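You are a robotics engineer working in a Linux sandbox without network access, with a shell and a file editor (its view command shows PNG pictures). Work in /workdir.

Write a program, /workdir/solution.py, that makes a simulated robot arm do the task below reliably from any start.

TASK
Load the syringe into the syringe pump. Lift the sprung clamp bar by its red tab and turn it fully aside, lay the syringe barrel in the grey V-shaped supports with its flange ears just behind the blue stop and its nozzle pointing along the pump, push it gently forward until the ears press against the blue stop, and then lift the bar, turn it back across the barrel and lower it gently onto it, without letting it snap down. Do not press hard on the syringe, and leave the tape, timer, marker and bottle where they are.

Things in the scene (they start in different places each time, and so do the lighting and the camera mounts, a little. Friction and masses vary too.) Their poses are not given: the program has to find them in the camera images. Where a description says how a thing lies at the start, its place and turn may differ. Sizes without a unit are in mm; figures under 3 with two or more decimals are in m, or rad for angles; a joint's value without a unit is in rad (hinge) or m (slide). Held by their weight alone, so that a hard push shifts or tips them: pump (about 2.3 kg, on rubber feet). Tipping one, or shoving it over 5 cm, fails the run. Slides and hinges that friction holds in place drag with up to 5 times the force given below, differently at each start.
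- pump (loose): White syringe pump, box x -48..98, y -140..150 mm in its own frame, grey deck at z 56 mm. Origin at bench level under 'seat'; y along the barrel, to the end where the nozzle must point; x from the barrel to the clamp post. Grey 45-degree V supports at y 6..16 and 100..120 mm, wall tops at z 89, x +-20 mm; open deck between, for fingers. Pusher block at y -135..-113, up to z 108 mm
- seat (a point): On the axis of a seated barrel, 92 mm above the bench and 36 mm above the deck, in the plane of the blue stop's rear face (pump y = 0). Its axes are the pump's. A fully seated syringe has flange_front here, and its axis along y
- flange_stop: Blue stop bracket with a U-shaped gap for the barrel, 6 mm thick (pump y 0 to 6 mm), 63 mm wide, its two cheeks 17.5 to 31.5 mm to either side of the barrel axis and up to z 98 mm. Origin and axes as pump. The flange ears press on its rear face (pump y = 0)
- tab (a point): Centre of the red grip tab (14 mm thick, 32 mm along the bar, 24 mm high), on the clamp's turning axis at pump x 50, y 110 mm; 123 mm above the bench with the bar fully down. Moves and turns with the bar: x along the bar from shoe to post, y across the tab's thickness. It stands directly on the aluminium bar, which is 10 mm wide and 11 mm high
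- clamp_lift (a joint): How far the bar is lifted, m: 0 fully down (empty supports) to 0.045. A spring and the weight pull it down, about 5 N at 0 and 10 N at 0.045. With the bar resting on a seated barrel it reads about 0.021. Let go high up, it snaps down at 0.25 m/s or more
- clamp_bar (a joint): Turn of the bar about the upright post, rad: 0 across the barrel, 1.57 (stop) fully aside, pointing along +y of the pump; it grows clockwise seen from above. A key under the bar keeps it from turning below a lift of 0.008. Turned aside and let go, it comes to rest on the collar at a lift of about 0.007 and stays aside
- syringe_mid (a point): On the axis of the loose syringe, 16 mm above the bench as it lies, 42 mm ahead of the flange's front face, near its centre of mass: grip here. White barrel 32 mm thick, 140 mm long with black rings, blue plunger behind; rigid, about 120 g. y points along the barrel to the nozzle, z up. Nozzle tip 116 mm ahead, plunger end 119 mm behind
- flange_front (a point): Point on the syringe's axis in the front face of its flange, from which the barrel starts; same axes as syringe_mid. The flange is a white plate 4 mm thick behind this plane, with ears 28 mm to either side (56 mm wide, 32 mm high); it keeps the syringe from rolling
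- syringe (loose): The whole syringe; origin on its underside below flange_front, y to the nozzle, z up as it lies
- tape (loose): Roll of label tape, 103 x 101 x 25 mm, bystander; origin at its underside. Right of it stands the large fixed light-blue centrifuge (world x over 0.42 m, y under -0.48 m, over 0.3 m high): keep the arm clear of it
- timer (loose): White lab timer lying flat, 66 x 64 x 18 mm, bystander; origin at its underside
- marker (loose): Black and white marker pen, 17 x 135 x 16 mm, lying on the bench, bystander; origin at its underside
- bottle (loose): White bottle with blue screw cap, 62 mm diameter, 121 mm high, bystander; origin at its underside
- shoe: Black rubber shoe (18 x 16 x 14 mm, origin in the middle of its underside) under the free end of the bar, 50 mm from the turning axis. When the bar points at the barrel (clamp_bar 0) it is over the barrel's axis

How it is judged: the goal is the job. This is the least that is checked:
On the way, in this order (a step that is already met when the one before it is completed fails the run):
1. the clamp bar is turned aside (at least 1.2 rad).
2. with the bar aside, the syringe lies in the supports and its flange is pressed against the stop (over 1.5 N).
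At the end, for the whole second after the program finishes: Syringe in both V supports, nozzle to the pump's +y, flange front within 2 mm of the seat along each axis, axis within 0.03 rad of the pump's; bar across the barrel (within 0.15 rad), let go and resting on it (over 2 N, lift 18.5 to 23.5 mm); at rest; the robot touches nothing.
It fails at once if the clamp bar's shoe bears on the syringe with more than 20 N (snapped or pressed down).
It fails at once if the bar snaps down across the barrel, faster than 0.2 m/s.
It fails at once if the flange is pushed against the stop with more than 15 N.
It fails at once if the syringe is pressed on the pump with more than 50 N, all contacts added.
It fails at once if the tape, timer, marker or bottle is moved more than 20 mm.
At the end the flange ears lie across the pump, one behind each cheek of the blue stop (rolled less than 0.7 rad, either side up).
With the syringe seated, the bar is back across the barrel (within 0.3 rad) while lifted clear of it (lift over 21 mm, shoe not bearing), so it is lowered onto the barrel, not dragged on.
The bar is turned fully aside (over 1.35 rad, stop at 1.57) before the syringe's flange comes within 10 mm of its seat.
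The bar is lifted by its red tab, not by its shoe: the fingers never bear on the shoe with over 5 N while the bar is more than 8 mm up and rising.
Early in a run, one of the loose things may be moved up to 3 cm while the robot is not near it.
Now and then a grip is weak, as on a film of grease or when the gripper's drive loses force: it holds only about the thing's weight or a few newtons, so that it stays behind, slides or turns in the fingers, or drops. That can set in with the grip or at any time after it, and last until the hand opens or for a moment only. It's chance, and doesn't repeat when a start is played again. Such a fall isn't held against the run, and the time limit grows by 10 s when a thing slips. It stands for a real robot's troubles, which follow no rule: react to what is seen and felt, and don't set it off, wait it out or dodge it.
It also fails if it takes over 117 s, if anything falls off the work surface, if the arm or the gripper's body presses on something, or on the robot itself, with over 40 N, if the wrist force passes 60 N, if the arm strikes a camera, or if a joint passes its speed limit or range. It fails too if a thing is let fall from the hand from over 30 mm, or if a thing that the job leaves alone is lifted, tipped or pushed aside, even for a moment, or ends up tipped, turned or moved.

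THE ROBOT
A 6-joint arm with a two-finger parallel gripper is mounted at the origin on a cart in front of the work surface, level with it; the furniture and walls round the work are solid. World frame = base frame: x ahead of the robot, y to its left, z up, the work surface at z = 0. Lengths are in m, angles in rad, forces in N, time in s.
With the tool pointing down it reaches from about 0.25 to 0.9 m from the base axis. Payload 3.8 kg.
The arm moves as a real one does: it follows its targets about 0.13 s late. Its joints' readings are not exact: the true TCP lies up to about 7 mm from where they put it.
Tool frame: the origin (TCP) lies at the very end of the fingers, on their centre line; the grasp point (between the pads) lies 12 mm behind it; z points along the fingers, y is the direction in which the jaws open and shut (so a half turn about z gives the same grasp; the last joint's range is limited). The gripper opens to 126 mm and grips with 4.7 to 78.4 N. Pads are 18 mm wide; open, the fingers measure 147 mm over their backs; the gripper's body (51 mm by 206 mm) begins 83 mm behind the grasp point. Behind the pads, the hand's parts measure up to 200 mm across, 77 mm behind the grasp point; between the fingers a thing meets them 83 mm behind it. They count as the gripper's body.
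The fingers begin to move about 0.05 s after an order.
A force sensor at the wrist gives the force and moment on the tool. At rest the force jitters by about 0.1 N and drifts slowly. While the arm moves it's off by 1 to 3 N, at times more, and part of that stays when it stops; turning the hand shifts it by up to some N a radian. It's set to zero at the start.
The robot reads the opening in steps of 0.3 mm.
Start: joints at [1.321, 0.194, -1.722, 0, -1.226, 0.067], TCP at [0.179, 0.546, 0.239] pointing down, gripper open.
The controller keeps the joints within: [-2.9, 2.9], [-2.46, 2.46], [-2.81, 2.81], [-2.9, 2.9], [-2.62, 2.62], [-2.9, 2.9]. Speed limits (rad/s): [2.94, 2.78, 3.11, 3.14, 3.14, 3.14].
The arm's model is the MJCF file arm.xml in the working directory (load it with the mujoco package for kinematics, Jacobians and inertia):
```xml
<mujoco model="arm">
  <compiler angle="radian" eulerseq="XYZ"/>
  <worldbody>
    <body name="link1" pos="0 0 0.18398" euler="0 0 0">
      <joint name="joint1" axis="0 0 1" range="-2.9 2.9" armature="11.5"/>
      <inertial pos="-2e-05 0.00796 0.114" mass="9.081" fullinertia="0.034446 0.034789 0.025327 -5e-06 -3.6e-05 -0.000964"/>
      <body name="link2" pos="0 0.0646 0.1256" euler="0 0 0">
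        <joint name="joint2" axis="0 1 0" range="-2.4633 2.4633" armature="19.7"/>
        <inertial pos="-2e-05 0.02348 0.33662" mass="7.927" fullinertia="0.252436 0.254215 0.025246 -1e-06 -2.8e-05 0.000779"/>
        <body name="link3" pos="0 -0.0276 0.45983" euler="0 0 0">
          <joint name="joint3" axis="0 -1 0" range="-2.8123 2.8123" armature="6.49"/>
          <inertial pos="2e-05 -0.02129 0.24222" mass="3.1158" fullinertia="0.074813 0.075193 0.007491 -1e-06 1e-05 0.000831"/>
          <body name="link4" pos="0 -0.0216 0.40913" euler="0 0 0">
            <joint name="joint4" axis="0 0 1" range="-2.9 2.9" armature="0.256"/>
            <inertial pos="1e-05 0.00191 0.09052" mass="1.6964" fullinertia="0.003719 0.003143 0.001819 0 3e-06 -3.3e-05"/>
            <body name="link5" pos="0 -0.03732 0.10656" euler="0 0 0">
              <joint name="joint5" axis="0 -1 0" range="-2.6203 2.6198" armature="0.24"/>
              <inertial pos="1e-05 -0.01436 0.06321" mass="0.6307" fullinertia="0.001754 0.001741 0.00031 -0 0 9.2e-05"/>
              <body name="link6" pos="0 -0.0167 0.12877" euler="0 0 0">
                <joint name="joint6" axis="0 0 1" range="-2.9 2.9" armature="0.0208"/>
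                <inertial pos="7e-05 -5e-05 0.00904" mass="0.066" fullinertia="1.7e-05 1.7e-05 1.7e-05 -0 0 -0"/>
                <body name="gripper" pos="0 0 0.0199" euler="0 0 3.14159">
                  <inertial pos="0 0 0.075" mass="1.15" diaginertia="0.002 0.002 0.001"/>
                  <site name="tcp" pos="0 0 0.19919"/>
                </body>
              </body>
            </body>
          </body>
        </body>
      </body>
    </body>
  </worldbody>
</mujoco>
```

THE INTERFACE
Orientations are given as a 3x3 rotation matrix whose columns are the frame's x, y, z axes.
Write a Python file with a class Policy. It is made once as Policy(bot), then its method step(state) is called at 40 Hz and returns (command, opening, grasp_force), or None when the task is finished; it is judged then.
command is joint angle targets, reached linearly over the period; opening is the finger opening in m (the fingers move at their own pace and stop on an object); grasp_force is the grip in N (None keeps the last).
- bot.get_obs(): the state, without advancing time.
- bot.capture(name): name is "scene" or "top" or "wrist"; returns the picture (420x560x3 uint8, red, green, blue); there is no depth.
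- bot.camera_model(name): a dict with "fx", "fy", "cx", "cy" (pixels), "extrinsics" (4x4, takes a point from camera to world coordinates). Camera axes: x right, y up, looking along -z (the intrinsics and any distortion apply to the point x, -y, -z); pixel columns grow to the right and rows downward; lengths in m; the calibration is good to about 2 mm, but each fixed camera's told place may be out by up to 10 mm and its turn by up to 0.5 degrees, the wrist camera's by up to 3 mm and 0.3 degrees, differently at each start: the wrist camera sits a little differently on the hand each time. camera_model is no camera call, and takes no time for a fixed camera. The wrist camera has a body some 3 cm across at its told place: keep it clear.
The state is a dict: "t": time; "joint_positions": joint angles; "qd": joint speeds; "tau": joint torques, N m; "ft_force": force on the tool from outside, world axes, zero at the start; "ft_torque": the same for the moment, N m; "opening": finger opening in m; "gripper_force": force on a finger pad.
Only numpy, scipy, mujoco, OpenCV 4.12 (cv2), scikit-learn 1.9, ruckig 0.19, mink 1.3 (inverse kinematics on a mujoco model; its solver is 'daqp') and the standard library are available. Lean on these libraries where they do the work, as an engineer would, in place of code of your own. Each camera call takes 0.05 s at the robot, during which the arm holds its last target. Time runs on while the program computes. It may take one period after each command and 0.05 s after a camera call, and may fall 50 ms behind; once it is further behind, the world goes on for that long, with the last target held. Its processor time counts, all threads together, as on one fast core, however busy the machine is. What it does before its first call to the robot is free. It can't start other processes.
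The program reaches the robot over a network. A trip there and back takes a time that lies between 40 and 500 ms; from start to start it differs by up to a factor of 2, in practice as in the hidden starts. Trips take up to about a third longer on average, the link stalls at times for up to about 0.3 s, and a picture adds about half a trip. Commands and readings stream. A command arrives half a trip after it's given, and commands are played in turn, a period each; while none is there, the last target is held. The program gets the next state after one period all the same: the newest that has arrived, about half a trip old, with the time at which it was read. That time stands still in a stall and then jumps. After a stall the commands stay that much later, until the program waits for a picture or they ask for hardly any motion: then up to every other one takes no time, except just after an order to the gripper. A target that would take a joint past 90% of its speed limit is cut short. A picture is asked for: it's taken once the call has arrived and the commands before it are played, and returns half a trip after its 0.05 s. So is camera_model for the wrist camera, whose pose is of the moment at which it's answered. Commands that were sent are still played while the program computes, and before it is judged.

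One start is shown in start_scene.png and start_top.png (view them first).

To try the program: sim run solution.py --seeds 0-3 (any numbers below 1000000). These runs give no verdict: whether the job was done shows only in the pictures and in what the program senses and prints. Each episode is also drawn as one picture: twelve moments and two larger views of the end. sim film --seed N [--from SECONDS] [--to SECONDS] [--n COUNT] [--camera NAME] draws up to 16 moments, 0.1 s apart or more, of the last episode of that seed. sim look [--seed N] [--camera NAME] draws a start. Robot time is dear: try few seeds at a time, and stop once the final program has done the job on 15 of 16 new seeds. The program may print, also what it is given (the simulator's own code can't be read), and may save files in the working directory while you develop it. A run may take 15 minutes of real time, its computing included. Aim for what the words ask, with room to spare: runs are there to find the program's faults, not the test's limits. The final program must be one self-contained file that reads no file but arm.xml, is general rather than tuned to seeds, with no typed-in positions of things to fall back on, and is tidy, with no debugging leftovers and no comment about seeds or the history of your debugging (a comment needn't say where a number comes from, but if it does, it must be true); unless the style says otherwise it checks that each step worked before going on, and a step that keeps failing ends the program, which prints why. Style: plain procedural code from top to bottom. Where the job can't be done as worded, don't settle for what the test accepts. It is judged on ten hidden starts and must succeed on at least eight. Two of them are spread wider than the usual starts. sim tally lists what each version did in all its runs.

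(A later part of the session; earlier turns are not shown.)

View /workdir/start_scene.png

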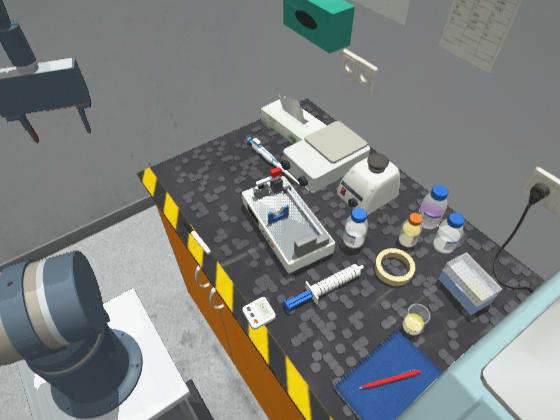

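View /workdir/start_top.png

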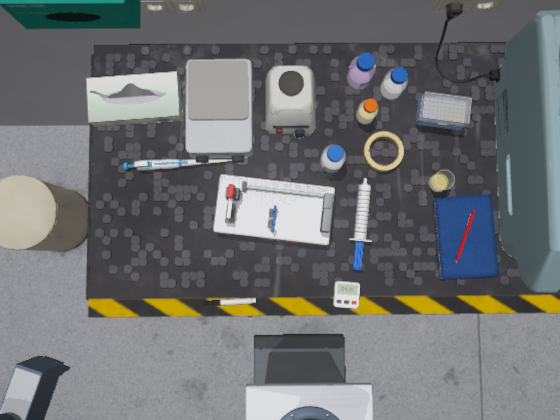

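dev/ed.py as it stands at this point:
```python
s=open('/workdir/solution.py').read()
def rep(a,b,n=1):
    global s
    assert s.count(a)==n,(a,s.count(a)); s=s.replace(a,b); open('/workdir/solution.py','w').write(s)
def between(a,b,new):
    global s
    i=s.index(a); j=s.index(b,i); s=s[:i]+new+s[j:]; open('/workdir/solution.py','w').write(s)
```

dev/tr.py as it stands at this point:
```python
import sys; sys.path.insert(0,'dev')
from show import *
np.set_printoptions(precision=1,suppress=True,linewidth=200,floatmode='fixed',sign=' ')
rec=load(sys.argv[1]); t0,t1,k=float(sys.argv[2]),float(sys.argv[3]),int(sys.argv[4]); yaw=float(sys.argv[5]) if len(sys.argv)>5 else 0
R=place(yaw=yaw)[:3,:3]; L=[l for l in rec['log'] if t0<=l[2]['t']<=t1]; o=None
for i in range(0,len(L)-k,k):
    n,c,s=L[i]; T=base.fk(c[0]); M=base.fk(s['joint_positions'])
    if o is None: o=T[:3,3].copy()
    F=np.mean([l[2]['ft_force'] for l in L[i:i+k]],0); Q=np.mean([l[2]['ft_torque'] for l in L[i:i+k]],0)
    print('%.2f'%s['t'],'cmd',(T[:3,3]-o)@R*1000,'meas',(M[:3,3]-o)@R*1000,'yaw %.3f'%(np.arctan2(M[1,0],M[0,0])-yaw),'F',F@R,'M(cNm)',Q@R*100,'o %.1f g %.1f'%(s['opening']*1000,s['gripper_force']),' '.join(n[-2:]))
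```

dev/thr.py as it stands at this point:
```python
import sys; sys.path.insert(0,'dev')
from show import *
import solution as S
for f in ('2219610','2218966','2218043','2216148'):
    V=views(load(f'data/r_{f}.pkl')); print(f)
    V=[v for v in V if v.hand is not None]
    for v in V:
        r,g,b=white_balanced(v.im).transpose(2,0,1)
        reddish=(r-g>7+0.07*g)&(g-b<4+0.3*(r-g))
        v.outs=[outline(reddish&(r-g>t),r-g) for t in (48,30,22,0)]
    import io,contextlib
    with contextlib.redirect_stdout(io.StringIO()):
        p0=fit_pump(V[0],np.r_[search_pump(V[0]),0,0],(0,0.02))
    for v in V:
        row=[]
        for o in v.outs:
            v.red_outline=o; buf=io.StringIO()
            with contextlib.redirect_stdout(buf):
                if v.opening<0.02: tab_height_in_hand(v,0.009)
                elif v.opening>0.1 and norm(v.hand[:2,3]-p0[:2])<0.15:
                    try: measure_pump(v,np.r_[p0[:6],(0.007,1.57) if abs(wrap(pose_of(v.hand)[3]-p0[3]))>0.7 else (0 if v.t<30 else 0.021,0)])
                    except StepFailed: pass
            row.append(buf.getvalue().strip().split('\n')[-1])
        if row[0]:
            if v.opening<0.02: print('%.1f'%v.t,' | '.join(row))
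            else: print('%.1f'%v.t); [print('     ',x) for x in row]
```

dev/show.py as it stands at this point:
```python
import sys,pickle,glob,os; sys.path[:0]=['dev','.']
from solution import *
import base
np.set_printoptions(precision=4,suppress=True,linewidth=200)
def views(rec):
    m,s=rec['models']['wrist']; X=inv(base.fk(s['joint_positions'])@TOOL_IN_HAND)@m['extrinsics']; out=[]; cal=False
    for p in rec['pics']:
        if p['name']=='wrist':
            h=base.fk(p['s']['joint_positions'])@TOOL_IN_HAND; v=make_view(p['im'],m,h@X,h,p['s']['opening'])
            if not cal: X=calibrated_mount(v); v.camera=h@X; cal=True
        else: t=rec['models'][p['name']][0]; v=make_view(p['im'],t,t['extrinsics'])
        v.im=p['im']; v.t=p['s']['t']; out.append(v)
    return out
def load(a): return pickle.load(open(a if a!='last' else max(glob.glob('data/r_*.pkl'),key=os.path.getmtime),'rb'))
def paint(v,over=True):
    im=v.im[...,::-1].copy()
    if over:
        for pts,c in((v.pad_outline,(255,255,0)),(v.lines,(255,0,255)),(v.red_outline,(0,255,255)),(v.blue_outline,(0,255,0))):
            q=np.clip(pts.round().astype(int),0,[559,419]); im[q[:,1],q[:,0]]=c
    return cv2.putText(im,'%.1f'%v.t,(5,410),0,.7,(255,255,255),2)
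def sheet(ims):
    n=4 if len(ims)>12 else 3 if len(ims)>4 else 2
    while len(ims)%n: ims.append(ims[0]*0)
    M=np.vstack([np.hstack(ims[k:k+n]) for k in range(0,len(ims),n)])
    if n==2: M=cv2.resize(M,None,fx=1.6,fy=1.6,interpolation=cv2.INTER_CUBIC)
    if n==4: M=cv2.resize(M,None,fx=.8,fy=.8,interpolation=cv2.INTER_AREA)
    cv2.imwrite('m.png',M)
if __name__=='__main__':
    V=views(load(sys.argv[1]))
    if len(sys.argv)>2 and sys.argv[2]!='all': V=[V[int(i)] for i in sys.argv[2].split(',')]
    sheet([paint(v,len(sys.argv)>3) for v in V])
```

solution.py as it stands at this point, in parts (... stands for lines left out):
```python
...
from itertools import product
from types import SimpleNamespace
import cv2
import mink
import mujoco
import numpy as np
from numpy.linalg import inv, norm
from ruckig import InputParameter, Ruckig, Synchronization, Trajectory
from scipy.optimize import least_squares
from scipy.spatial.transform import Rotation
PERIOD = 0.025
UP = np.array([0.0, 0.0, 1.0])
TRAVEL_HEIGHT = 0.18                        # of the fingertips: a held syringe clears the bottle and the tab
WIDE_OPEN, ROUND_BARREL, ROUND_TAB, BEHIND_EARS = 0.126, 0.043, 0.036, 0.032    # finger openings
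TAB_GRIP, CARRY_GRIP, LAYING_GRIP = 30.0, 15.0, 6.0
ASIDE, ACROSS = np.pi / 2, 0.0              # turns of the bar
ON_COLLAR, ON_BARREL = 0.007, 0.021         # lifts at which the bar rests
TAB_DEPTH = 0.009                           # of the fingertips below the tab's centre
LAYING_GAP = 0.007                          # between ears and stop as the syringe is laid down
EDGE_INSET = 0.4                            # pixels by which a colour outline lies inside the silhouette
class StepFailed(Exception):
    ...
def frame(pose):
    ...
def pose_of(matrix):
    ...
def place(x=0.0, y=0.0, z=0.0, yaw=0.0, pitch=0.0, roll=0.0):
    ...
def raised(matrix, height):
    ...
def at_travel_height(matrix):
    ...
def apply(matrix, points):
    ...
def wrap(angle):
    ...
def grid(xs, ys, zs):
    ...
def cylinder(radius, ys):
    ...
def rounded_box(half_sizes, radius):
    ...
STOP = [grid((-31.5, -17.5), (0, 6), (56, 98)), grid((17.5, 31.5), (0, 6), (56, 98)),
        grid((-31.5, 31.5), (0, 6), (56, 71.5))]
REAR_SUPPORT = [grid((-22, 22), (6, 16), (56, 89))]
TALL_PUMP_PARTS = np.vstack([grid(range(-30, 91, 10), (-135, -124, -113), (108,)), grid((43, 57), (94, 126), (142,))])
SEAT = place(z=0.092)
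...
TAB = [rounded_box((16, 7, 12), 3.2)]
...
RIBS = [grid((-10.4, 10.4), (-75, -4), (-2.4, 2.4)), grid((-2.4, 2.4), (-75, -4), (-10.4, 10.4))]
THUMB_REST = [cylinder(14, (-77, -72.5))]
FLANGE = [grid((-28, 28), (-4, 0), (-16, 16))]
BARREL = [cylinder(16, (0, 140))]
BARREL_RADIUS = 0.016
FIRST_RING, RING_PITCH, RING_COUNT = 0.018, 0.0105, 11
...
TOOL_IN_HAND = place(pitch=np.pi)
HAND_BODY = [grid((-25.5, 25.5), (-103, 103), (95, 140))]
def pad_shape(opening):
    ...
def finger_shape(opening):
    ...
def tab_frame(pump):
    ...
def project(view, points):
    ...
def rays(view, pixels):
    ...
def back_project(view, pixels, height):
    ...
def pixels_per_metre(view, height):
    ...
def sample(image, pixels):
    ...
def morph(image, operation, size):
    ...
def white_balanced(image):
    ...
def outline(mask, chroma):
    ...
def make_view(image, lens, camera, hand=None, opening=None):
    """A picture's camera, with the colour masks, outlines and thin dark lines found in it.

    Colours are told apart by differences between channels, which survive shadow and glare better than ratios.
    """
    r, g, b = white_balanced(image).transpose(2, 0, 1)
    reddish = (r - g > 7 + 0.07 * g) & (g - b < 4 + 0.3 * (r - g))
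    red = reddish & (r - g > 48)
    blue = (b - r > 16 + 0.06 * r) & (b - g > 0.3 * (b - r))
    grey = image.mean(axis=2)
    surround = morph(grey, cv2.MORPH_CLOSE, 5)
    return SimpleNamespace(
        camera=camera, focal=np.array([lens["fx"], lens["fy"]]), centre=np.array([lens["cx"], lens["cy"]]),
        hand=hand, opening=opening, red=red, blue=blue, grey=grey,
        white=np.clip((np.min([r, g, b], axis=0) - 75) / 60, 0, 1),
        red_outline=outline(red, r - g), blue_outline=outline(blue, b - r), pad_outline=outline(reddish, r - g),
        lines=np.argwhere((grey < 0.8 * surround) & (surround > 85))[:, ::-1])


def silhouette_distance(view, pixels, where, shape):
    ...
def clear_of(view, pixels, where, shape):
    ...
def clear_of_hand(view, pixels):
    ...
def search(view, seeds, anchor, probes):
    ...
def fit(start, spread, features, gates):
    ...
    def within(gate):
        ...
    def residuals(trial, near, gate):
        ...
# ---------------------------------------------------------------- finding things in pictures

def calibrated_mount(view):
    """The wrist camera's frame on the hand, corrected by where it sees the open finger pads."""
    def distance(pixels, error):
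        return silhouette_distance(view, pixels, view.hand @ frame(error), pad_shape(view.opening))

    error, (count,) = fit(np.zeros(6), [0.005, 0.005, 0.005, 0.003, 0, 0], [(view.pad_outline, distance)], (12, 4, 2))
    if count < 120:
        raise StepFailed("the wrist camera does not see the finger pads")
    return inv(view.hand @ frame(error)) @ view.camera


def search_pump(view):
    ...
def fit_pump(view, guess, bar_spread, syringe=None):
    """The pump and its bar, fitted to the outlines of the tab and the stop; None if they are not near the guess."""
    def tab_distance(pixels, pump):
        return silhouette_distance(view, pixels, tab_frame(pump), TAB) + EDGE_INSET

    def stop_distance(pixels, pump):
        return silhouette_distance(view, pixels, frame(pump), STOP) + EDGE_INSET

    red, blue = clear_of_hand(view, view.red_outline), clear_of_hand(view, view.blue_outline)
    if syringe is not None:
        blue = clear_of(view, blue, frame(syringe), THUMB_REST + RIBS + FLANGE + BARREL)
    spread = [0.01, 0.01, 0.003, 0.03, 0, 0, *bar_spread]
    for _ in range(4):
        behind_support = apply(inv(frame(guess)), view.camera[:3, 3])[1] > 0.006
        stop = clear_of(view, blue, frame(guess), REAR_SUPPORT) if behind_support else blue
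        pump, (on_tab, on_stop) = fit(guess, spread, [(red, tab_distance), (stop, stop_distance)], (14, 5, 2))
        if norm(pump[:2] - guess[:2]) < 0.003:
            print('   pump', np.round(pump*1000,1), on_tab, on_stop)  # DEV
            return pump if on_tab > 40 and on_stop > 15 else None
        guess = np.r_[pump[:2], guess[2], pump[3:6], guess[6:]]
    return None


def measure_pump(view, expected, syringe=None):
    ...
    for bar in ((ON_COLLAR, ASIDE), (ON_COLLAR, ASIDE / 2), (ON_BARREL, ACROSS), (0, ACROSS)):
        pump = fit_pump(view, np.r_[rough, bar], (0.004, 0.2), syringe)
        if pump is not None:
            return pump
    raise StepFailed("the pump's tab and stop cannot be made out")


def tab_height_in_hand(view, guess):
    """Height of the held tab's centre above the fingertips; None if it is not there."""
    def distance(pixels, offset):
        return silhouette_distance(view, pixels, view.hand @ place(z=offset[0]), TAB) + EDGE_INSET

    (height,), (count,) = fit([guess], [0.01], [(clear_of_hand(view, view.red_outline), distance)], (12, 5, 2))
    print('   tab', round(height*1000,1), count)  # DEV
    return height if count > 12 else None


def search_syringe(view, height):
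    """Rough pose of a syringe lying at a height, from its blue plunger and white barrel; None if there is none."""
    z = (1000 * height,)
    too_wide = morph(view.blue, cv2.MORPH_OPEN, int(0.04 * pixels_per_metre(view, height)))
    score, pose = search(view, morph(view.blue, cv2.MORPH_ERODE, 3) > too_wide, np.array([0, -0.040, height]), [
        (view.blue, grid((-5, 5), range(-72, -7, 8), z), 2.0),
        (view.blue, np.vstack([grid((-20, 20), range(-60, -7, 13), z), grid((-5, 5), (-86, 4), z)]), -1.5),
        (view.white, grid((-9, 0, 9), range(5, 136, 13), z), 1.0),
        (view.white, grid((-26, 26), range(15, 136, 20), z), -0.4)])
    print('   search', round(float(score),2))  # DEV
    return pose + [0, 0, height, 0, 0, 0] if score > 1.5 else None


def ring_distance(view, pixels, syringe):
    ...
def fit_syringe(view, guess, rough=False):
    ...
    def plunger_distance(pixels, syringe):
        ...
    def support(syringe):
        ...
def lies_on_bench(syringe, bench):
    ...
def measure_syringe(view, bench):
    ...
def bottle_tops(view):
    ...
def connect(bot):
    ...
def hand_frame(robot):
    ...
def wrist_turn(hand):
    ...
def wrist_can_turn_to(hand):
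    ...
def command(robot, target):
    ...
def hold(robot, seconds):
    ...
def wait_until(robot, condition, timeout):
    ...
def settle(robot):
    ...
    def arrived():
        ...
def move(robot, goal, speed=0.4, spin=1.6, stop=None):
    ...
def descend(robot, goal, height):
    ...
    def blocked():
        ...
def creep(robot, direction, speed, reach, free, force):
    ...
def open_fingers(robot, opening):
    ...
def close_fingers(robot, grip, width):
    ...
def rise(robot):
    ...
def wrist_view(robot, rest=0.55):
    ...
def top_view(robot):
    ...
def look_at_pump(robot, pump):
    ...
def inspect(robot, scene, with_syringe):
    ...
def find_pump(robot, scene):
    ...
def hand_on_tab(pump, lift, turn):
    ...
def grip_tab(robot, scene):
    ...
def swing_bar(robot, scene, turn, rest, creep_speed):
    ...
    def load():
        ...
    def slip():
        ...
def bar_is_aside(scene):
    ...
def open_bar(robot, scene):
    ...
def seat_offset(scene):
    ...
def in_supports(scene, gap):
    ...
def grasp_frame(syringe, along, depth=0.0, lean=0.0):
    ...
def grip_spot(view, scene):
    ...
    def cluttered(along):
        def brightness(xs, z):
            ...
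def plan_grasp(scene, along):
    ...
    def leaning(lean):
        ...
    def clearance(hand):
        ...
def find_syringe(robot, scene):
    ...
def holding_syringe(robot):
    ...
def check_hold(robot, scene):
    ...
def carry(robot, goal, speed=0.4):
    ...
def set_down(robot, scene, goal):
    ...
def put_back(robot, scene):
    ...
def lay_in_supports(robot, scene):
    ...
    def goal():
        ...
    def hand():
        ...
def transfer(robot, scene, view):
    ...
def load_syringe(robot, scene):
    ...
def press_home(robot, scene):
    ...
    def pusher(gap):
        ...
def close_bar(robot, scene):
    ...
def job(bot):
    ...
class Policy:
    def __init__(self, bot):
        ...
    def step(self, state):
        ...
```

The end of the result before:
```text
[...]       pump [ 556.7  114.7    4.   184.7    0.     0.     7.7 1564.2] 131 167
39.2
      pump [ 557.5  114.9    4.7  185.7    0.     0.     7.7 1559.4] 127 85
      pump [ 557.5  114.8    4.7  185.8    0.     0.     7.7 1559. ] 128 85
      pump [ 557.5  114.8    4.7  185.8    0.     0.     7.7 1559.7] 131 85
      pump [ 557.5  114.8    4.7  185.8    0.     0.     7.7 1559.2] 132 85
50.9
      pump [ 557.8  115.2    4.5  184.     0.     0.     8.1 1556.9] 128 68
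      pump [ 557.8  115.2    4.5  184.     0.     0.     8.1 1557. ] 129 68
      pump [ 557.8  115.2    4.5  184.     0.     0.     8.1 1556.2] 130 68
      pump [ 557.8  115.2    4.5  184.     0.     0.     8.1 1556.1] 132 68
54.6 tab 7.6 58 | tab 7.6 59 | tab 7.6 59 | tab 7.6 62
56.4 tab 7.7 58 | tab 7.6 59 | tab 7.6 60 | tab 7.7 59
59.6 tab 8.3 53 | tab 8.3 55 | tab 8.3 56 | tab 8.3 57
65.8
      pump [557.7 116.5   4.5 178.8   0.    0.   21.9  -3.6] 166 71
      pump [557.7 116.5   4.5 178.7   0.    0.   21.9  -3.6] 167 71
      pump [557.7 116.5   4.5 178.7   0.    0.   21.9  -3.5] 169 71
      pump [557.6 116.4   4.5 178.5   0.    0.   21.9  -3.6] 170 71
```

```bash
cd /workdir && python - <<'E'
import sys; sys.path.insert(0,'dev')
from ed import *
rep("""    red = reddish & (r - g > 48)
""","")
rep("""hand=hand, opening=opening, red=red, blue=blue, grey=grey,""","""hand=hand, opening=opening, red=reddish & (r - g > 48), blue=blue, grey=grey,""")
rep("""red_outline=outline(red, r - g), blue_outline=outline(blue, b - r), pad_outline=outline(reddish, r - g),""","""red_outline=outline(reddish, r - g), blue_outline=outline(blue, b - r),""")
rep("view.pad_outline","view.red_outline")
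between("def tab_height_in_hand","def search_syringe",'''def tab_shift(view, expected, spread):
    """How far the tab lies from the frame where it is expected; None if it is not near there."""
    def distance(pixels, shift):
        return silhouette_distance(view, pixels, expected @ place(*shift), TAB) + EDGE_INSET

    shift, (count,) = fit(np.zeros(3), spread, [(clear_of_hand(view, view.red_outline), distance)], (12, 5, 2))
    print('   tab', np.round(shift*1000,1), count)  # DEV
    return shift if count > 22 else None


''')
E
sed -i 's/(v.pad_outline,(255,255,0)),//' dev/show.py
cat > dev/land.py <<'E'
import sys; sys.path.insert(0,'dev')
from show import *
for f,p in (('2219610',[566.1,131.4,4.5,115.2,0,0,7.3,1579.6]),('2218043',[543.3,29.,4.2,127.6,0,0,7.2,1564.4]),('2216148',[556.7,114.7,4.,184.7,0,0,7.7,1564.2])):
    rec=load(f'data/r_{f}.pkl'); V=views(rec); p=np.array(p)/1000; print(f)
    H=[v for v in V if v.hand is not None and 0.027<v.opening<0.035]
    for v in H:
        print('t',v.t, 'hand in pump',pose_of(inv(frame(p)@SEAT)@v.hand)*1000)
        rev=abs(wrap(pose_of(v.hand)[3]-p[3]-np.pi/2))<1
        if norm(v.hand[:2,3]-p[:2])>0.15: continue
        g=inv(place(y=0.044,z=-0.011,yaw=np.pi/2 if rev else -np.pi/2))
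        s,_=fit_syringe(v,pose_of(v.hand@g))
        print('  syr in seat',pose_of(inv(frame(p)@SEAT)@frame(s))*1000)
        q=fit_pump(v,p,(0.004,0.2),s)
        q=fit_pump(v,p,(0.0,0.0),s)
        tab_shift(v,tab_frame(p),(0.005,0.005,0.0)); tab_shift(v,tab_frame(p),(0.005,0.005,0.005))
    L=[l for l in rec['log'] if any('set_down' in x for x in l[0])]
    for n,c,s in L[::6]:
        if s['t']<H[-1].t+4.5: print('   %.2f'%s['t'],pose_of(inv(frame(p)@SEAT)@base.fk(s['joint_positions'])@TOOL_IN_HAND)[:3]*1000,np.array(s['ft_force'])@frame(p)[:3,:3],n[-2])
E
python dev/land.py
```

```text
2219610
t 32.1 hand in pump [ -46.854  -366.028    82.6461  -77.928     0.5691    1.2358]
t 34.625 hand in pump [ -50.2419   -2.8558   83.2755 1571.6095    0.7776    1.5681]
   syringe [521.4  78.5 191.  111.9   0.    0.8] 0 1238 1400 1369
  syr in seat [-50.5092 -47.3764  94.4821  -3.3142   0.       0.7776]
   pump [ 566.6  132.3    4.5  114.     0.     0.     8.3 1566.2] 179 23
   pump [ 566.7  132.5    5.1  112.9    0.     0.     7.3 1579.6] 179 24
   tab [-1.   1.2  0. ] 179
   tab [-0.8  0.6  1.3] 179
t 36.9667 hand in pump [   0.6115   39.2096   13.19   1570.644     1.6296    1.7547]
   syringe [567.2 126.2 120.9 113.6   0.    1.6] 0 1220 1392 1356
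  syr in seat [ 0.4886 -5.2916 24.4251 -1.5908 -0.      1.6296]
   pump [ 566.5  130.8    5.   114.8    0.     0.     8.2 1568.7] 229 0
   pump [ 567.6  130.5    5.9  124.5    0.     0.     7.3 1579.6] 229 0
   tab [0.7 1.  0. ] 229
   tab [0.6 0.4 1.4] 229
   36.65 [ 0.6044 39.224  13.2051] [-0.6133  0.004  -1.5493] move:508
   37.20 [ 0.6224 39.2128 13.2004] [-0.44    0.1264 -1.5102] move:508
   37.36 [ 0.6199 39.2142 13.1983] [-0.4505 -0.0239 -1.5161] move:508
   37.51 [ 2.5438 39.2961 13.2144] [ 0.3066 -0.3406 -1.4389] move:508
   37.66 [ 2.8244 39.3734 10.8125] [ 0.1298 -0.0127 -1.8033] move:508
   37.81 [ 1.7485 39.1155  4.3294] [ 0.1067  0.0999 -2.1202] move:508
   37.95 [ 1.2075 38.9632 -1.3174] [ 0.0871 -0.13   -1.4988] wait_until:484
   38.11 [ 0.8034 38.8803 -5.6177] [-0.3522 -0.3553 -1.9301] wait_until:484
   38.26 [ 0.8316 38.8902 -6.0699] [-0.6907  0.0625 -1.5673] settle:493
   38.41 [ 0.9412 38.684  -6.0694] [-0.3656  0.2545 -1.5831] creep:538
   38.55 [ 1.0046 38.2407 -6.0812] [-0.5118  0.0927 -1.5616] creep:538
   38.71 [ 1.0354 38.1848 -6.0733] [-0.6443  0.1499 -1.5432] creep:538
   38.86 [ 1.2711 38.2553 -6.0887] [-2.11   -0.3792 -0.633 ] creep:538
   39.01 [ 1.2868 38.2652 -6.1761] [-3.7625 -0.5898  3.0369] wait_until:484
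   39.16 [ 1.034  38.2007 -6.9684] [-4.8131  0.0002  5.3979] wait_until:484
   39.31 [ 1.8262 38.4033 -7.7564] [ 0.6017 -0.0444 -0.4488] wait_until:484
   39.46 [ 1.8011 38.3872 -7.9777] [-0.0853 -0.1816 -0.321 ] move:508
   39.61 [ 1.8015 38.3941 -7.9825] [ 0.0369 -0.0436 -0.2315] move:508
   39.75 [ 1.7898 38.3935 -7.9837] [ 0.3175 -0.0242 -0.3699] move:508
   39.91 [-5.436  36.556   1.7574] [-0.5634 -0.4666 -3.0126] move:508
   40.06 [-2.9019 37.1613 36.9625] [ 0.2721  1.1606 -0.2759] move:508
2218043
t 48.425 hand in pump [ -46.9187 -240.8492   82.9941 -275.4979   80.529     1.2474]
t 51.0167 hand in pump [ -51.3248   -3.1512   84.2962 1571.9736   81.3377    1.2725]
   syringe [499.  -24.2 191.4 126.    0.   81.3] 0 1276 1452 1398
  syr in seat [-50.661  -47.1233  95.2253  -1.629    0.      81.3378]
   pump [ 543.4   28.8    3.5  130.8    0.     0.     9.5 1572.1] 184 55
   pump [ 543.    29.2    5.   124.4    0.     0.     7.2 1564.4] 184 55
   tab [-0.1  0.5  0. ] 184
   tab [ 0.2 -0.6  2.4] 184
t 53.2583 hand in pump [  -1.02     37.2981   12.3583 1578.9503   81.5307    1.5302]
   syringe [544.1  22.4 119.4 132.9   0.   81.5] 0 1271 1398 1379
  syr in seat [-0.0218 -6.6677 23.2447  5.2996  0.     81.5308]
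   pump [ 543.3   28.     5.   127.1    0.     0.     8.6 1568.5] 231 0
   pump [ 542.9   28.1    6.3  123.4    0.     0.     7.2 1564.4] 231 0
   tab [1.1 0.7 0. ] 231
   tab [ 1.  -0.1  2.2] 231
   52.99 [-1.0459 37.2966 12.3427] [ 0.0901 -0.1568 -1.132 ] move:508
   53.49 [-1.0348 36.9807 12.3414] [-0.2638 -0.1256 -1.1937] move:508
   53.65 [-0.974  36.4788 12.3437] [-0.7979 -0.1036 -1.4126] move:508
   53.79 [ 0.8697 36.5774 11.816 ] [ 0.1367  0.207  -1.5012] move:508
   53.94 [ 0.721  36.5511  8.3768] [ 0.1082  0.9687 -1.0973] move:508
   54.10 [-0.3196 36.4875  1.5948] [-0.3881  0.108  -1.2921] move:508
   54.25 [-0.6564 36.4637 -3.777 ] [-0.0791  0.1164 -0.9459] wait_until:484
   54.40 [-0.3171 36.4778 -6.6159] [2.4816 0.0573 2.8417] settle:493
   54.54 [-0.2908 36.4732 -6.6697] [1.794  0.068  3.3098] settle:493
   54.70 [-0.2942 36.4611 -6.6732] [1.9523 0.0536 3.2741] creep:538
   54.84 [-0.285  36.4573 -6.6529] [1.9684 0.036  3.3954] creep:538
   54.99 [-0.2959 36.467  -6.6679] [ 1.987  -0.0287  3.5721] creep:538
   55.15 [-0.1985 36.4738 -6.8749] [ 1.6468 -0.0743  8.559 ] wait_until:484
   55.30 [-0.1503 36.4823 -7.4075] [ 1.3471  0.03   11.1781] wait_until:484
   55.44 [-1.5815 36.7766 -8.8346] [-0.4748  0.1993 -0.8627] wait_until:484
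   55.60 [-2.1473 36.7633 -9.3898] [-0.0269  0.2972  0.0773] move:508
   55.75 [-2.1938 36.7413 -9.4181] [0.0145 0.0374 0.0094] move:508
   55.90 [-3.456  36.6769 -8.4124] [ 1.2451  0.2959 -1.9169] move:508
   56.05 [-5.6555 36.5678 14.6913] [ 0.4928 -0.1733 -1.7631] move:508
   56.20 [-2.3407 36.8367 51.784 ] [0.5869 0.1373 0.8319] move:508
2216148
t 28.475 hand in pump [-174.6301 -305.938    83.7292 -347.9789    0.1543    0.3971]
t 31.1583 hand in pump [  -50.2053   108.2304    83.937  -1569.259     -0.0952     0.0615]
   syringe [499.4 147.6 190.5 184.3   0.    0.1] 234 815 949 1120
  syr in seat [-50.2321  42.876   94.5021  -0.4066   0.       0.0952]
   pump [ 557.5  115.2    3.8  184.8    0.     0.     8.1 1572.8] 136 98
   pump [ 557.4  115.2    4.2  183.8    0.     0.     7.7 1564.2] 136 96
   tab [-0.4  0.9  0. ] 136
   tab [0.  0.4 1.2] 136
t 33.6083 hand in pump [    0.5632    69.3466    13.0626 -1568.967     -1.5268    -0.2466]
   syringe [556.6 118.8 119.6 185.    0.    1.5] 234 833 959 1134
  syr in seat [ 0.6302  4.0029 23.5709  0.2601  0.      1.5268]
   pump [ 557.   114.8    4.   184.7    0.     0.     7.7 1564.2] 0 2
   pump [ 557.   114.8    4.   184.7    0.     0.     7.7 1564.2] 0 2
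   tab [0. 0. 0.] 0
   tab [0. 0. 0.] 0
   33.18 [ 0.6391 68.232  13.0519] [-0.7522  0.8089 -0.7636] move:497
   33.86 [ 0.5706 69.3512 13.0595] [-0.8627  0.9472 -1.0512] move:497
   34.00 [ 0.5664 69.3549 13.0603] [-0.797   0.8088 -0.982 ] move:497
   34.15 [ 1.2356 69.4994 13.0539] [-0.8027  0.8964 -1.1876] move:497
   34.30 [ 2.5232 69.7708 12.2685] [-1.0072  0.712  -0.7915] move:497
   34.45 [ 2.1465 69.6861  8.0571] [-0.4102  0.984  -0.7944] move:497
   34.61 [ 1.1867 69.4652  1.0635] [-0.7847  0.9687 -0.6809] wait_until:473
   34.75 [ 0.8149 69.4112 -3.9865] [-0.8207  0.5216 -1.4445] wait_until:473
   34.91 [ 0.5496 69.3631 -6.1517] [-0.3642  0.8843 -1.0664] settle:482
   35.06 [ 0.6719 69.3807 -6.1289] [-0.3394  0.8863 -1.0998] creep:527
   35.20 [ 0.6907 69.371  -6.1181] [-0.3357  0.8757 -0.9161] creep:527
   35.35 [ 0.6871 69.3814 -6.1372] [-0.2912  0.886  -1.0263] creep:527
   35.51 [ 0.684  69.3701 -6.1315] [-0.5214  0.8818 -0.9263] creep:527
   35.65 [ 1.2429 69.492  -6.1209] [-0.3869  0.8088 -0.9085] creep:527
   35.80 [ 1.4542 69.5492 -6.1655] [-0.3316  1.18   -0.5156] creep:527
   35.96 [ 1.2098 69.4983 -7.2948] [-0.5096  0.9301 -0.245 ] creep:527
   36.10 [ 0.5299 69.347  -8.2042] [-0.7486  1.057  -0.8488] creep:527
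   36.25 [ 0.7111 69.3888 -8.4748] [-0.7786  1.078  -0.8974] creep:527
   36.40 [ 0.8596 69.4088 -8.8076] [-0.7247  0.8745 -0.7649] creep:527
   36.55 [ 1.0244 69.4518 -9.1554] [-0.7567  1.0306 -1.0352] creep:527
   36.71 [ 1.0093 69.4626 -9.5738] [-1.0686  0.8606  0.4432] creep:527
   36.85 [ 0.8982 69.4293 -9.8149] [-1.7604  1.0157  6.6389] wait_until:473
   37.01 [ 0.8943 69.4147 -9.9406] [-3.29    0.9887 10.8004] wait_until:473
   37.16 [  0.9513  69.4306 -10.8371] [-1.0533  1.006  -0.1706] wait_until:473
   37.30 [  0.5586  69.3599 -11.3436] [-0.6061  0.9167  0.0215] move:497
   37.46 [  0.6938  68.9667 -11.275 ] [-0.413   1.0262 -0.028 ] move:497
   37.61 [  0.6987  68.9465 -11.2948] [-0.3347  1.0814 -0.1255] move:497
   37.75 [-3.3454 68.1114 -8.6124] [-0.5212  0.9645 -2.7174] move:497
   37.91 [-3.9283 67.9662 21.5944] [-0.4742  1.3807  0.1854] move:497
```

```bash
cd /workdir && python dev/tr.py data/r_2219610.pkl 38.3 39.6 3 0.115 | cut -c1-170; echo; python dev/tr.py data/r_2218043.pkl 54.1 55.7 3 0.1276 | cut -c1-170; echo;  python dev/tr.py data/r_2216148.pkl 35.9 37.4 3 0.185 | cut -c1-170; python dev/show.py data/r_2218043.pkl 12,13,14,15
```

View /workdir/m.png

```text
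38.31 cmd [ 0.0  0.0  0.0] meas [-0.2  0.1 -0.1] yaw 1.569 F [-0.5  0.1 -1.5] M(cNm) [ 2.1  8.5  3.3] o 31.9 g 6.0 settle:493 hold:475
38.38 cmd [ 0.0  0.0 -0.2] meas [-0.1  0.0 -0.1] yaw 1.569 F [-0.4  0.2 -1.5] M(cNm) [ 4.0  6.9  2.0] o 31.9 g 6.0 creep:538 command:468
38.46 cmd [ 0.0  0.0 -0.5] meas [-0.0 -0.3 -0.2] yaw 1.568 F [-0.6  0.1 -1.5] M(cNm) [ 5.8  8.0  3.9] o 31.9 g 6.0 creep:538 command:468
38.53 cmd [ 0.0  0.0 -0.7] meas [-0.0 -0.5 -0.2] yaw 1.568 F [-0.5  0.1 -1.6] M(cNm) [ 6.2  8.4  3.2] o 31.9 g 6.0 creep:538 command:468
38.61 cmd [-0.0  0.0 -0.9] meas [-0.0 -0.6 -0.2] yaw 1.568 F [-0.5  0.2 -1.5] M(cNm) [ 6.8  9.0  3.3] o 31.9 g 6.0 creep:538 command:468
38.68 cmd [ 0.0  0.0 -1.1] meas [ 0.0 -0.6 -0.2] yaw 1.568 F [-0.6  0.2 -1.6] M(cNm) [ 7.1  8.9  4.2] o 31.9 g 6.0 creep:538 command:468
38.76 cmd [ 0.0  0.0 -1.3] meas [-0.0 -0.6 -0.2] yaw 1.568 F [-1.0 -0.1 -1.1] M(cNm) [  1.0  21.2   4.9] o 31.9 g 6.0 creep:538 command:468
38.83 cmd [ 0.0 -0.0 -1.6] meas [ 0.2 -0.5 -0.2] yaw 1.568 F [-2.1 -0.2 -0.6] M(cNm) [-2.5 42.4  6.8] o 31.9 g 6.0 creep:538 command:468
38.91 cmd [-0.0  0.0 -1.8] meas [ 0.2 -0.5 -0.2] yaw 1.568 F [-2.1 -0.2 -0.6] M(cNm) [-2.8 42.3  6.8] o 31.9 g 6.0 creep:538 command:468
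38.98 cmd [ 0.0  0.0 -2.0] meas [ 0.2 -0.5 -0.2] yaw 1.568 F [-3.6 -0.7  2.8] M(cNm) [-13.3  71.1   6.1] o 31.9 g 6.0 creep:538 command:468
39.06 cmd [ 0.0  0.0 -2.0] meas [ 0.2 -0.5 -0.5] yaw 1.568 F [-4.7 -0.8  5.5] M(cNm) [-17.5  97.5   2.3] o 31.9 g 6.0 wait_until:484 hold:475
39.12 cmd [ 0.0  0.0 -2.0] meas [ 0.1 -0.6 -0.9] yaw 1.567 F [-4.8 -0.0  5.5] M(cNm) [ -0.2 105.2   0.6] o 31.9 g 6.0 wait_until:484 hold:475
39.21 cmd [ 0.0  0.0 -2.0] meas [-0.1 -0.6 -1.4] yaw 1.567 F [-3.6  0.3  4.9] M(cNm) [  9.6  75.0   0.4] o 31.9 g 6.0 wait_until:484 hold:475
39.27 cmd [ 0.0  0.0 -2.0] meas [ 0.4 -0.4 -1.7] yaw 1.567 F [ 0.2 -0.0 -0.5] M(cNm) [-0.3 -1.1 -0.0] o 35.6 g 0.0 wait_until:484 hold:475
39.36 cmd [ 0.0 -0.0 -2.0] meas [ 0.8 -0.4 -2.0] yaw 1.567 F [ 0.0 -0.1 -0.2] M(cNm) [ 0.1 -1.0 -0.2] o 41.7 g 0.0 move:508 command:468
39.43 cmd [-0.0 -0.0 -0.7] meas [ 0.8 -0.4 -2.1] yaw 1.567 F [ 0.0 -0.1 -0.3] M(cNm) [-0.6 -0.9  0.5] o 42.7 g 0.0 move:508 command:468
39.51 cmd [-0.0 -0.0  5.0] meas [ 0.8 -0.4 -2.1] yaw 1.567 F [ 0.0 -0.0 -0.3] M(cNm) [-0.1 -0.4 -0.5] o 43.0 g 0.0 move:508 command:468

54.10 cmd [ 0.0  0.0  0.0] meas [ 0.4 -0.2  8.5] yaw 1.577 F [-0.2  0.1 -1.3] M(cNm) [ -1.5 -11.0   0.2] o 31.9 g 6.0 move:508 command:468
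54.17 cmd [-0.0 -0.0 -0.0] meas [ 0.2 -0.2  5.6] yaw 1.577 F [-0.1  0.2 -1.1] M(cNm) [ -1.0 -11.5   0.4] o 31.9 g 6.0 wait_until:484 hold:475
54.25 cmd [-0.0 -0.0 -0.0] meas [ 0.1 -0.2  3.1] yaw 1.577 F [-0.1  0.2 -1.2] M(cNm) [ -1.6 -11.9  -0.8] o 31.9 g 6.0 wait_until:484 hold:475
54.33 cmd [-0.0 -0.0 -0.0] meas [-0.0 -0.2  1.0] yaw 1.577 F [ 1.2  0.0  1.1] M(cNm) [  0.3 -36.5  -1.6] o 31.9 g 6.0 wait_until:484 hold:475
54.40 cmd [-0.0 -0.0 -0.0] meas [ 0.4 -0.2  0.2] yaw 1.577 F [ 2.1 -0.0  3.3] M(cNm) [  1.1 -44.4  -4.0] o 31.9 g 6.0 settle:493 hold:475
54.48 cmd [-0.0 -0.0 -0.0] meas [ 0.5 -0.2  0.2] yaw 1.577 F [ 1.9  0.0  3.4] M(cNm) [  1.1 -41.3  -4.1] o 31.9 g 6.0 settle:493 hold:475
54.54 cmd [-0.0 -0.0 -0.0] meas [ 0.5 -0.2  0.2] yaw 1.577 F [ 1.9  0.1  3.4] M(cNm) [  1.0 -41.5  -3.5] o 31.9 g 6.0 settle:493 hold:475
54.62 cmd [-0.0 -0.0 -0.2] meas [ 0.4 -0.2  0.2] yaw 1.577 F [ 1.9  0.1  3.4] M(cNm) [  1.3 -41.8  -2.8] o 31.9 g 6.0 creep:538 command:468
54.70 cmd [-0.0 -0.0 -0.4] meas [ 0.5 -0.2  0.2] yaw 1.577 F [ 1.9  0.0  3.4] M(cNm) [  1.1 -41.7  -4.2] o 31.9 g 6.0 creep:538 command:468
54.77 cmd [-0.0 -0.0 -0.6] meas [ 0.5 -0.2  0.2] yaw 1.577 F [ 1.9  0.0  3.4] M(cNm) [  0.7 -42.0  -3.1] o 31.9 g 6.0 creep:538 command:468
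54.84 cmd [-0.0 -0.0 -0.8] meas [ 0.5 -0.2  0.2] yaw 1.577 F [ 1.9  0.0  3.4] M(cNm) [  0.7 -40.4  -3.6] o 31.9 g 6.0 creep:538 command:468
54.92 cmd [-0.0 -0.0 -1.1] meas [ 0.5 -0.2  0.2] yaw 1.577 F [ 1.9  0.1  3.4] M(cNm) [  1.3 -41.7  -3.8] o 31.9 g 6.0 creep:538 command:468
54.99 cmd [-0.0 -0.0 -1.3] meas [ 0.5 -0.2  0.2] yaw 1.577 F [ 1.9 -0.1  3.5] M(cNm) [  0.9 -41.7  -4.6] o 31.9 g 6.0 creep:538 command:468
55.08 cmd [-0.0 -0.0 -1.5] meas [ 0.5 -0.2  0.2] yaw 1.577 F [ 1.9  0.2  4.9] M(cNm) [  3.3 -38.7  -5.8] o 31.9 g 6.0 creep:538 command:468
55.15 cmd [-0.0 -0.0 -1.7] meas [ 0.6 -0.2 -0.0] yaw 1.577 F [ 1.8 -0.4  9.7] M(cNm) [-11.6 -41.7  -6.6] o 31.9 g 6.0 wait_until:484 hold:475
55.22 cmd [-0.0 -0.0 -1.7] meas [ 0.6 -0.2 -0.3] yaw 1.577 F [ 1.8 -0.2 11.8] M(cNm) [ -8.3 -35.6  -4.7] o 31.9 g 6.0 wait_until:484 hold:475
55.30 cmd [-0.0 -0.0 -1.7] meas [ 0.6 -0.2 -0.6] yaw 1.577 F [  1.4   0.1  11.8] M(cNm) [ -2.9 -28.2  -3.9] o 31.9 g 6.0 wait_until:484 hold:475
55.37 cmd [-0.0 -0.0 -1.7] meas [ 0.2 -0.1 -1.0] yaw 1.577 F [-0.1  0.2 -0.3] M(cNm) [ -0.9 -11.0  -0.7] o 33.3 g 0.0 wait_until:484 hold:475
55.44 cmd [-0.0 -0.0 -1.7] meas [-0.8  0.1 -2.0] yaw 1.576 F [ 0.1  0.2 -0.5] M(cNm) [-0.9 -6.9 -0.1] o 40.7 g 0.0 wait_until:484 hold:475
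55.52 cmd [-0.0 -0.0 -1.1] meas [-1.4  0.1 -2.5] yaw 1.576 F [-0.0  0.4 -0.0] M(cNm) [-1.4 -9.5 -0.9] o 42.7 g 0.0 move:508 command:468
55.60 cmd [-0.0 -0.0  2.8] meas [-1.4  0.1 -2.5] yaw 1.576 F [ 0.0  0.2  0.1] M(cNm) [-1.2 -8.4 -0.4] o 43.0 g 0.0 move:508 command:468

35.91 cmd [ 0.0  0.0  0.0] meas [ 0.5  0.2  1.6] yaw -1.570 F [-0.5  1.0 -0.5] M(cNm) [ 2.4 -1.1 -1.2] o 31.9 g 6.0 creep:527 command:457
35.98 cmd [ 0.0  0.0 -0.2] meas [ 0.3  0.2  1.1] yaw -1.570 F [-0.8  1.0 -0.8] M(cNm) [ 2.3  0.1 -1.6] o 31.9 g 6.0 creep:527 command:457
36.05 cmd [ 0.0  0.0 -0.5] meas [-0.2  0.1  0.6] yaw -1.570 F [-0.7  1.0 -0.8] M(cNm) [ 2.4  0.3 -1.6] o 31.9 g 6.0 creep:527 command:457
36.12 cmd [-0.0  0.0 -0.7] meas [-0.3  0.1  0.3] yaw -1.570 F [-0.7  1.0 -0.9] M(cNm) [ 3.0  0.2 -1.5] o 31.9 g 6.0 creep:527 command:457
36.20 cmd [ 0.0  0.0 -0.9] meas [-0.2  0.1  0.1] yaw -1.570 F [-0.8  1.0 -0.9] M(cNm) [ 2.8 -0.2 -2.2] o 31.9 g 6.0 creep:527 command:457
36.28 cmd [ 0.0  0.0 -1.1] meas [-0.1  0.1 -0.0] yaw -1.570 F [-0.7  1.0 -0.8] M(cNm) [ 2.8 -0.4 -1.7] o 31.9 g 6.0 creep:527 command:457
36.36 cmd [ 0.0  0.0 -1.3] meas [-0.0  0.1 -0.2] yaw -1.570 F [-0.7  0.9 -0.7] M(cNm) [ 1.8 -0.2 -1.9] o 31.9 g 6.0 creep:527 command:457
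36.42 cmd [-0.0  0.0 -1.6] meas [ 0.0  0.1 -0.3] yaw -1.570 F [-0.7  1.0 -0.8] M(cNm) [ 2.3 -0.4 -1.7] o 31.9 g 6.0 creep:527 command:457
36.50 cmd [ 0.0  0.0 -1.8] meas [ 0.1  0.1 -0.5] yaw -1.570 F [-0.7  1.0 -1.0] M(cNm) [ 3.1 -1.0 -1.0] o 31.9 g 6.0 creep:527 command:457
36.58 cmd [-0.0  0.0 -2.0] meas [ 0.2  0.2 -0.7] yaw -1.570 F [-0.7  0.9 -1.0] M(cNm) [ 2.5  0.1 -1.9] o 31.9 g 6.0 creep:527 command:457
36.65 cmd [-0.0  0.0 -2.3] meas [ 0.3  0.2 -0.9] yaw -1.570 F [-0.9  0.9 -0.0] M(cNm) [ 3.5  6.8 -1.2] o 31.9 g 6.0 creep:527 command:457
36.73 cmd [ 0.0  0.0 -2.5] meas [ 0.1  0.1 -1.1] yaw -1.570 F [-1.1  1.1  3.1] M(cNm) [ 6.2  9.0 -3.6] o 31.9 g 6.0 creep:527 command:457
36.80 cmd [ 0.0  0.0 -2.5] meas [ 0.0  0.1 -1.3] yaw -1.570 F [-1.8  1.0  6.4] M(cNm) [ 5.6 23.1 -3.7] o 31.9 g 6.0 wait_until:473 hold:464
36.88 cmd [ 0.0  0.0 -2.5] meas [ 0.0  0.1 -1.3] yaw -1.570 F [-2.4  1.0  8.3] M(cNm) [ 4.6 37.1 -4.0] o 31.9 g 6.0 wait_until:473 hold:464
36.96 cmd [ 0.0  0.0 -2.5] meas [ 0.0  0.1 -1.4] yaw -1.570 F [-3.0  1.0 10.3] M(cNm) [ 5.3 51.6 -3.4] o 31.9 g 6.0 wait_until:473 hold:464
37.03 cmd [ 0.0  0.0 -2.5] meas [ 0.0  0.1 -1.4] yaw -1.570 F [-2.6  0.8  7.8] M(cNm) [ 2.1 41.8 -2.5] o 31.9 g 6.0 wait_until:473 hold:464
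37.10 cmd [ 0.0  0.0 -2.5] meas [ 0.2  0.2 -1.8] yaw -1.570 F [-0.6  0.9  0.1] M(cNm) [-0.1 -0.7 -1.6] o 35.6 g 0.0 wait_until:473 hold:464
37.17 cmd [ 0.0  0.0 -2.5] meas [ 0.0  0.1 -2.4] yaw -1.570 F [-0.6  0.9 -0.0] M(cNm) [-1.0  0.4 -1.2] o 41.3 g 0.0 move:497 command:457
37.25 cmd [-0.0 -0.0 -1.1] meas [-0.2  0.1 -2.7] yaw -1.570 F [-0.6  1.0  0.1] M(cNm) [ 0.1 -0.2 -2.1] o 42.7 g 0.0 move:497 command:457
37.33 cmd [-0.0 -0.0  4.5] meas [-0.3  0.1 -2.8] yaw -1.570 F [-0.5  1.1  0.0] M(cNm) [ 0.8  0.4 -1.2] o 43.0 g 0.0 move:497 command:457
```

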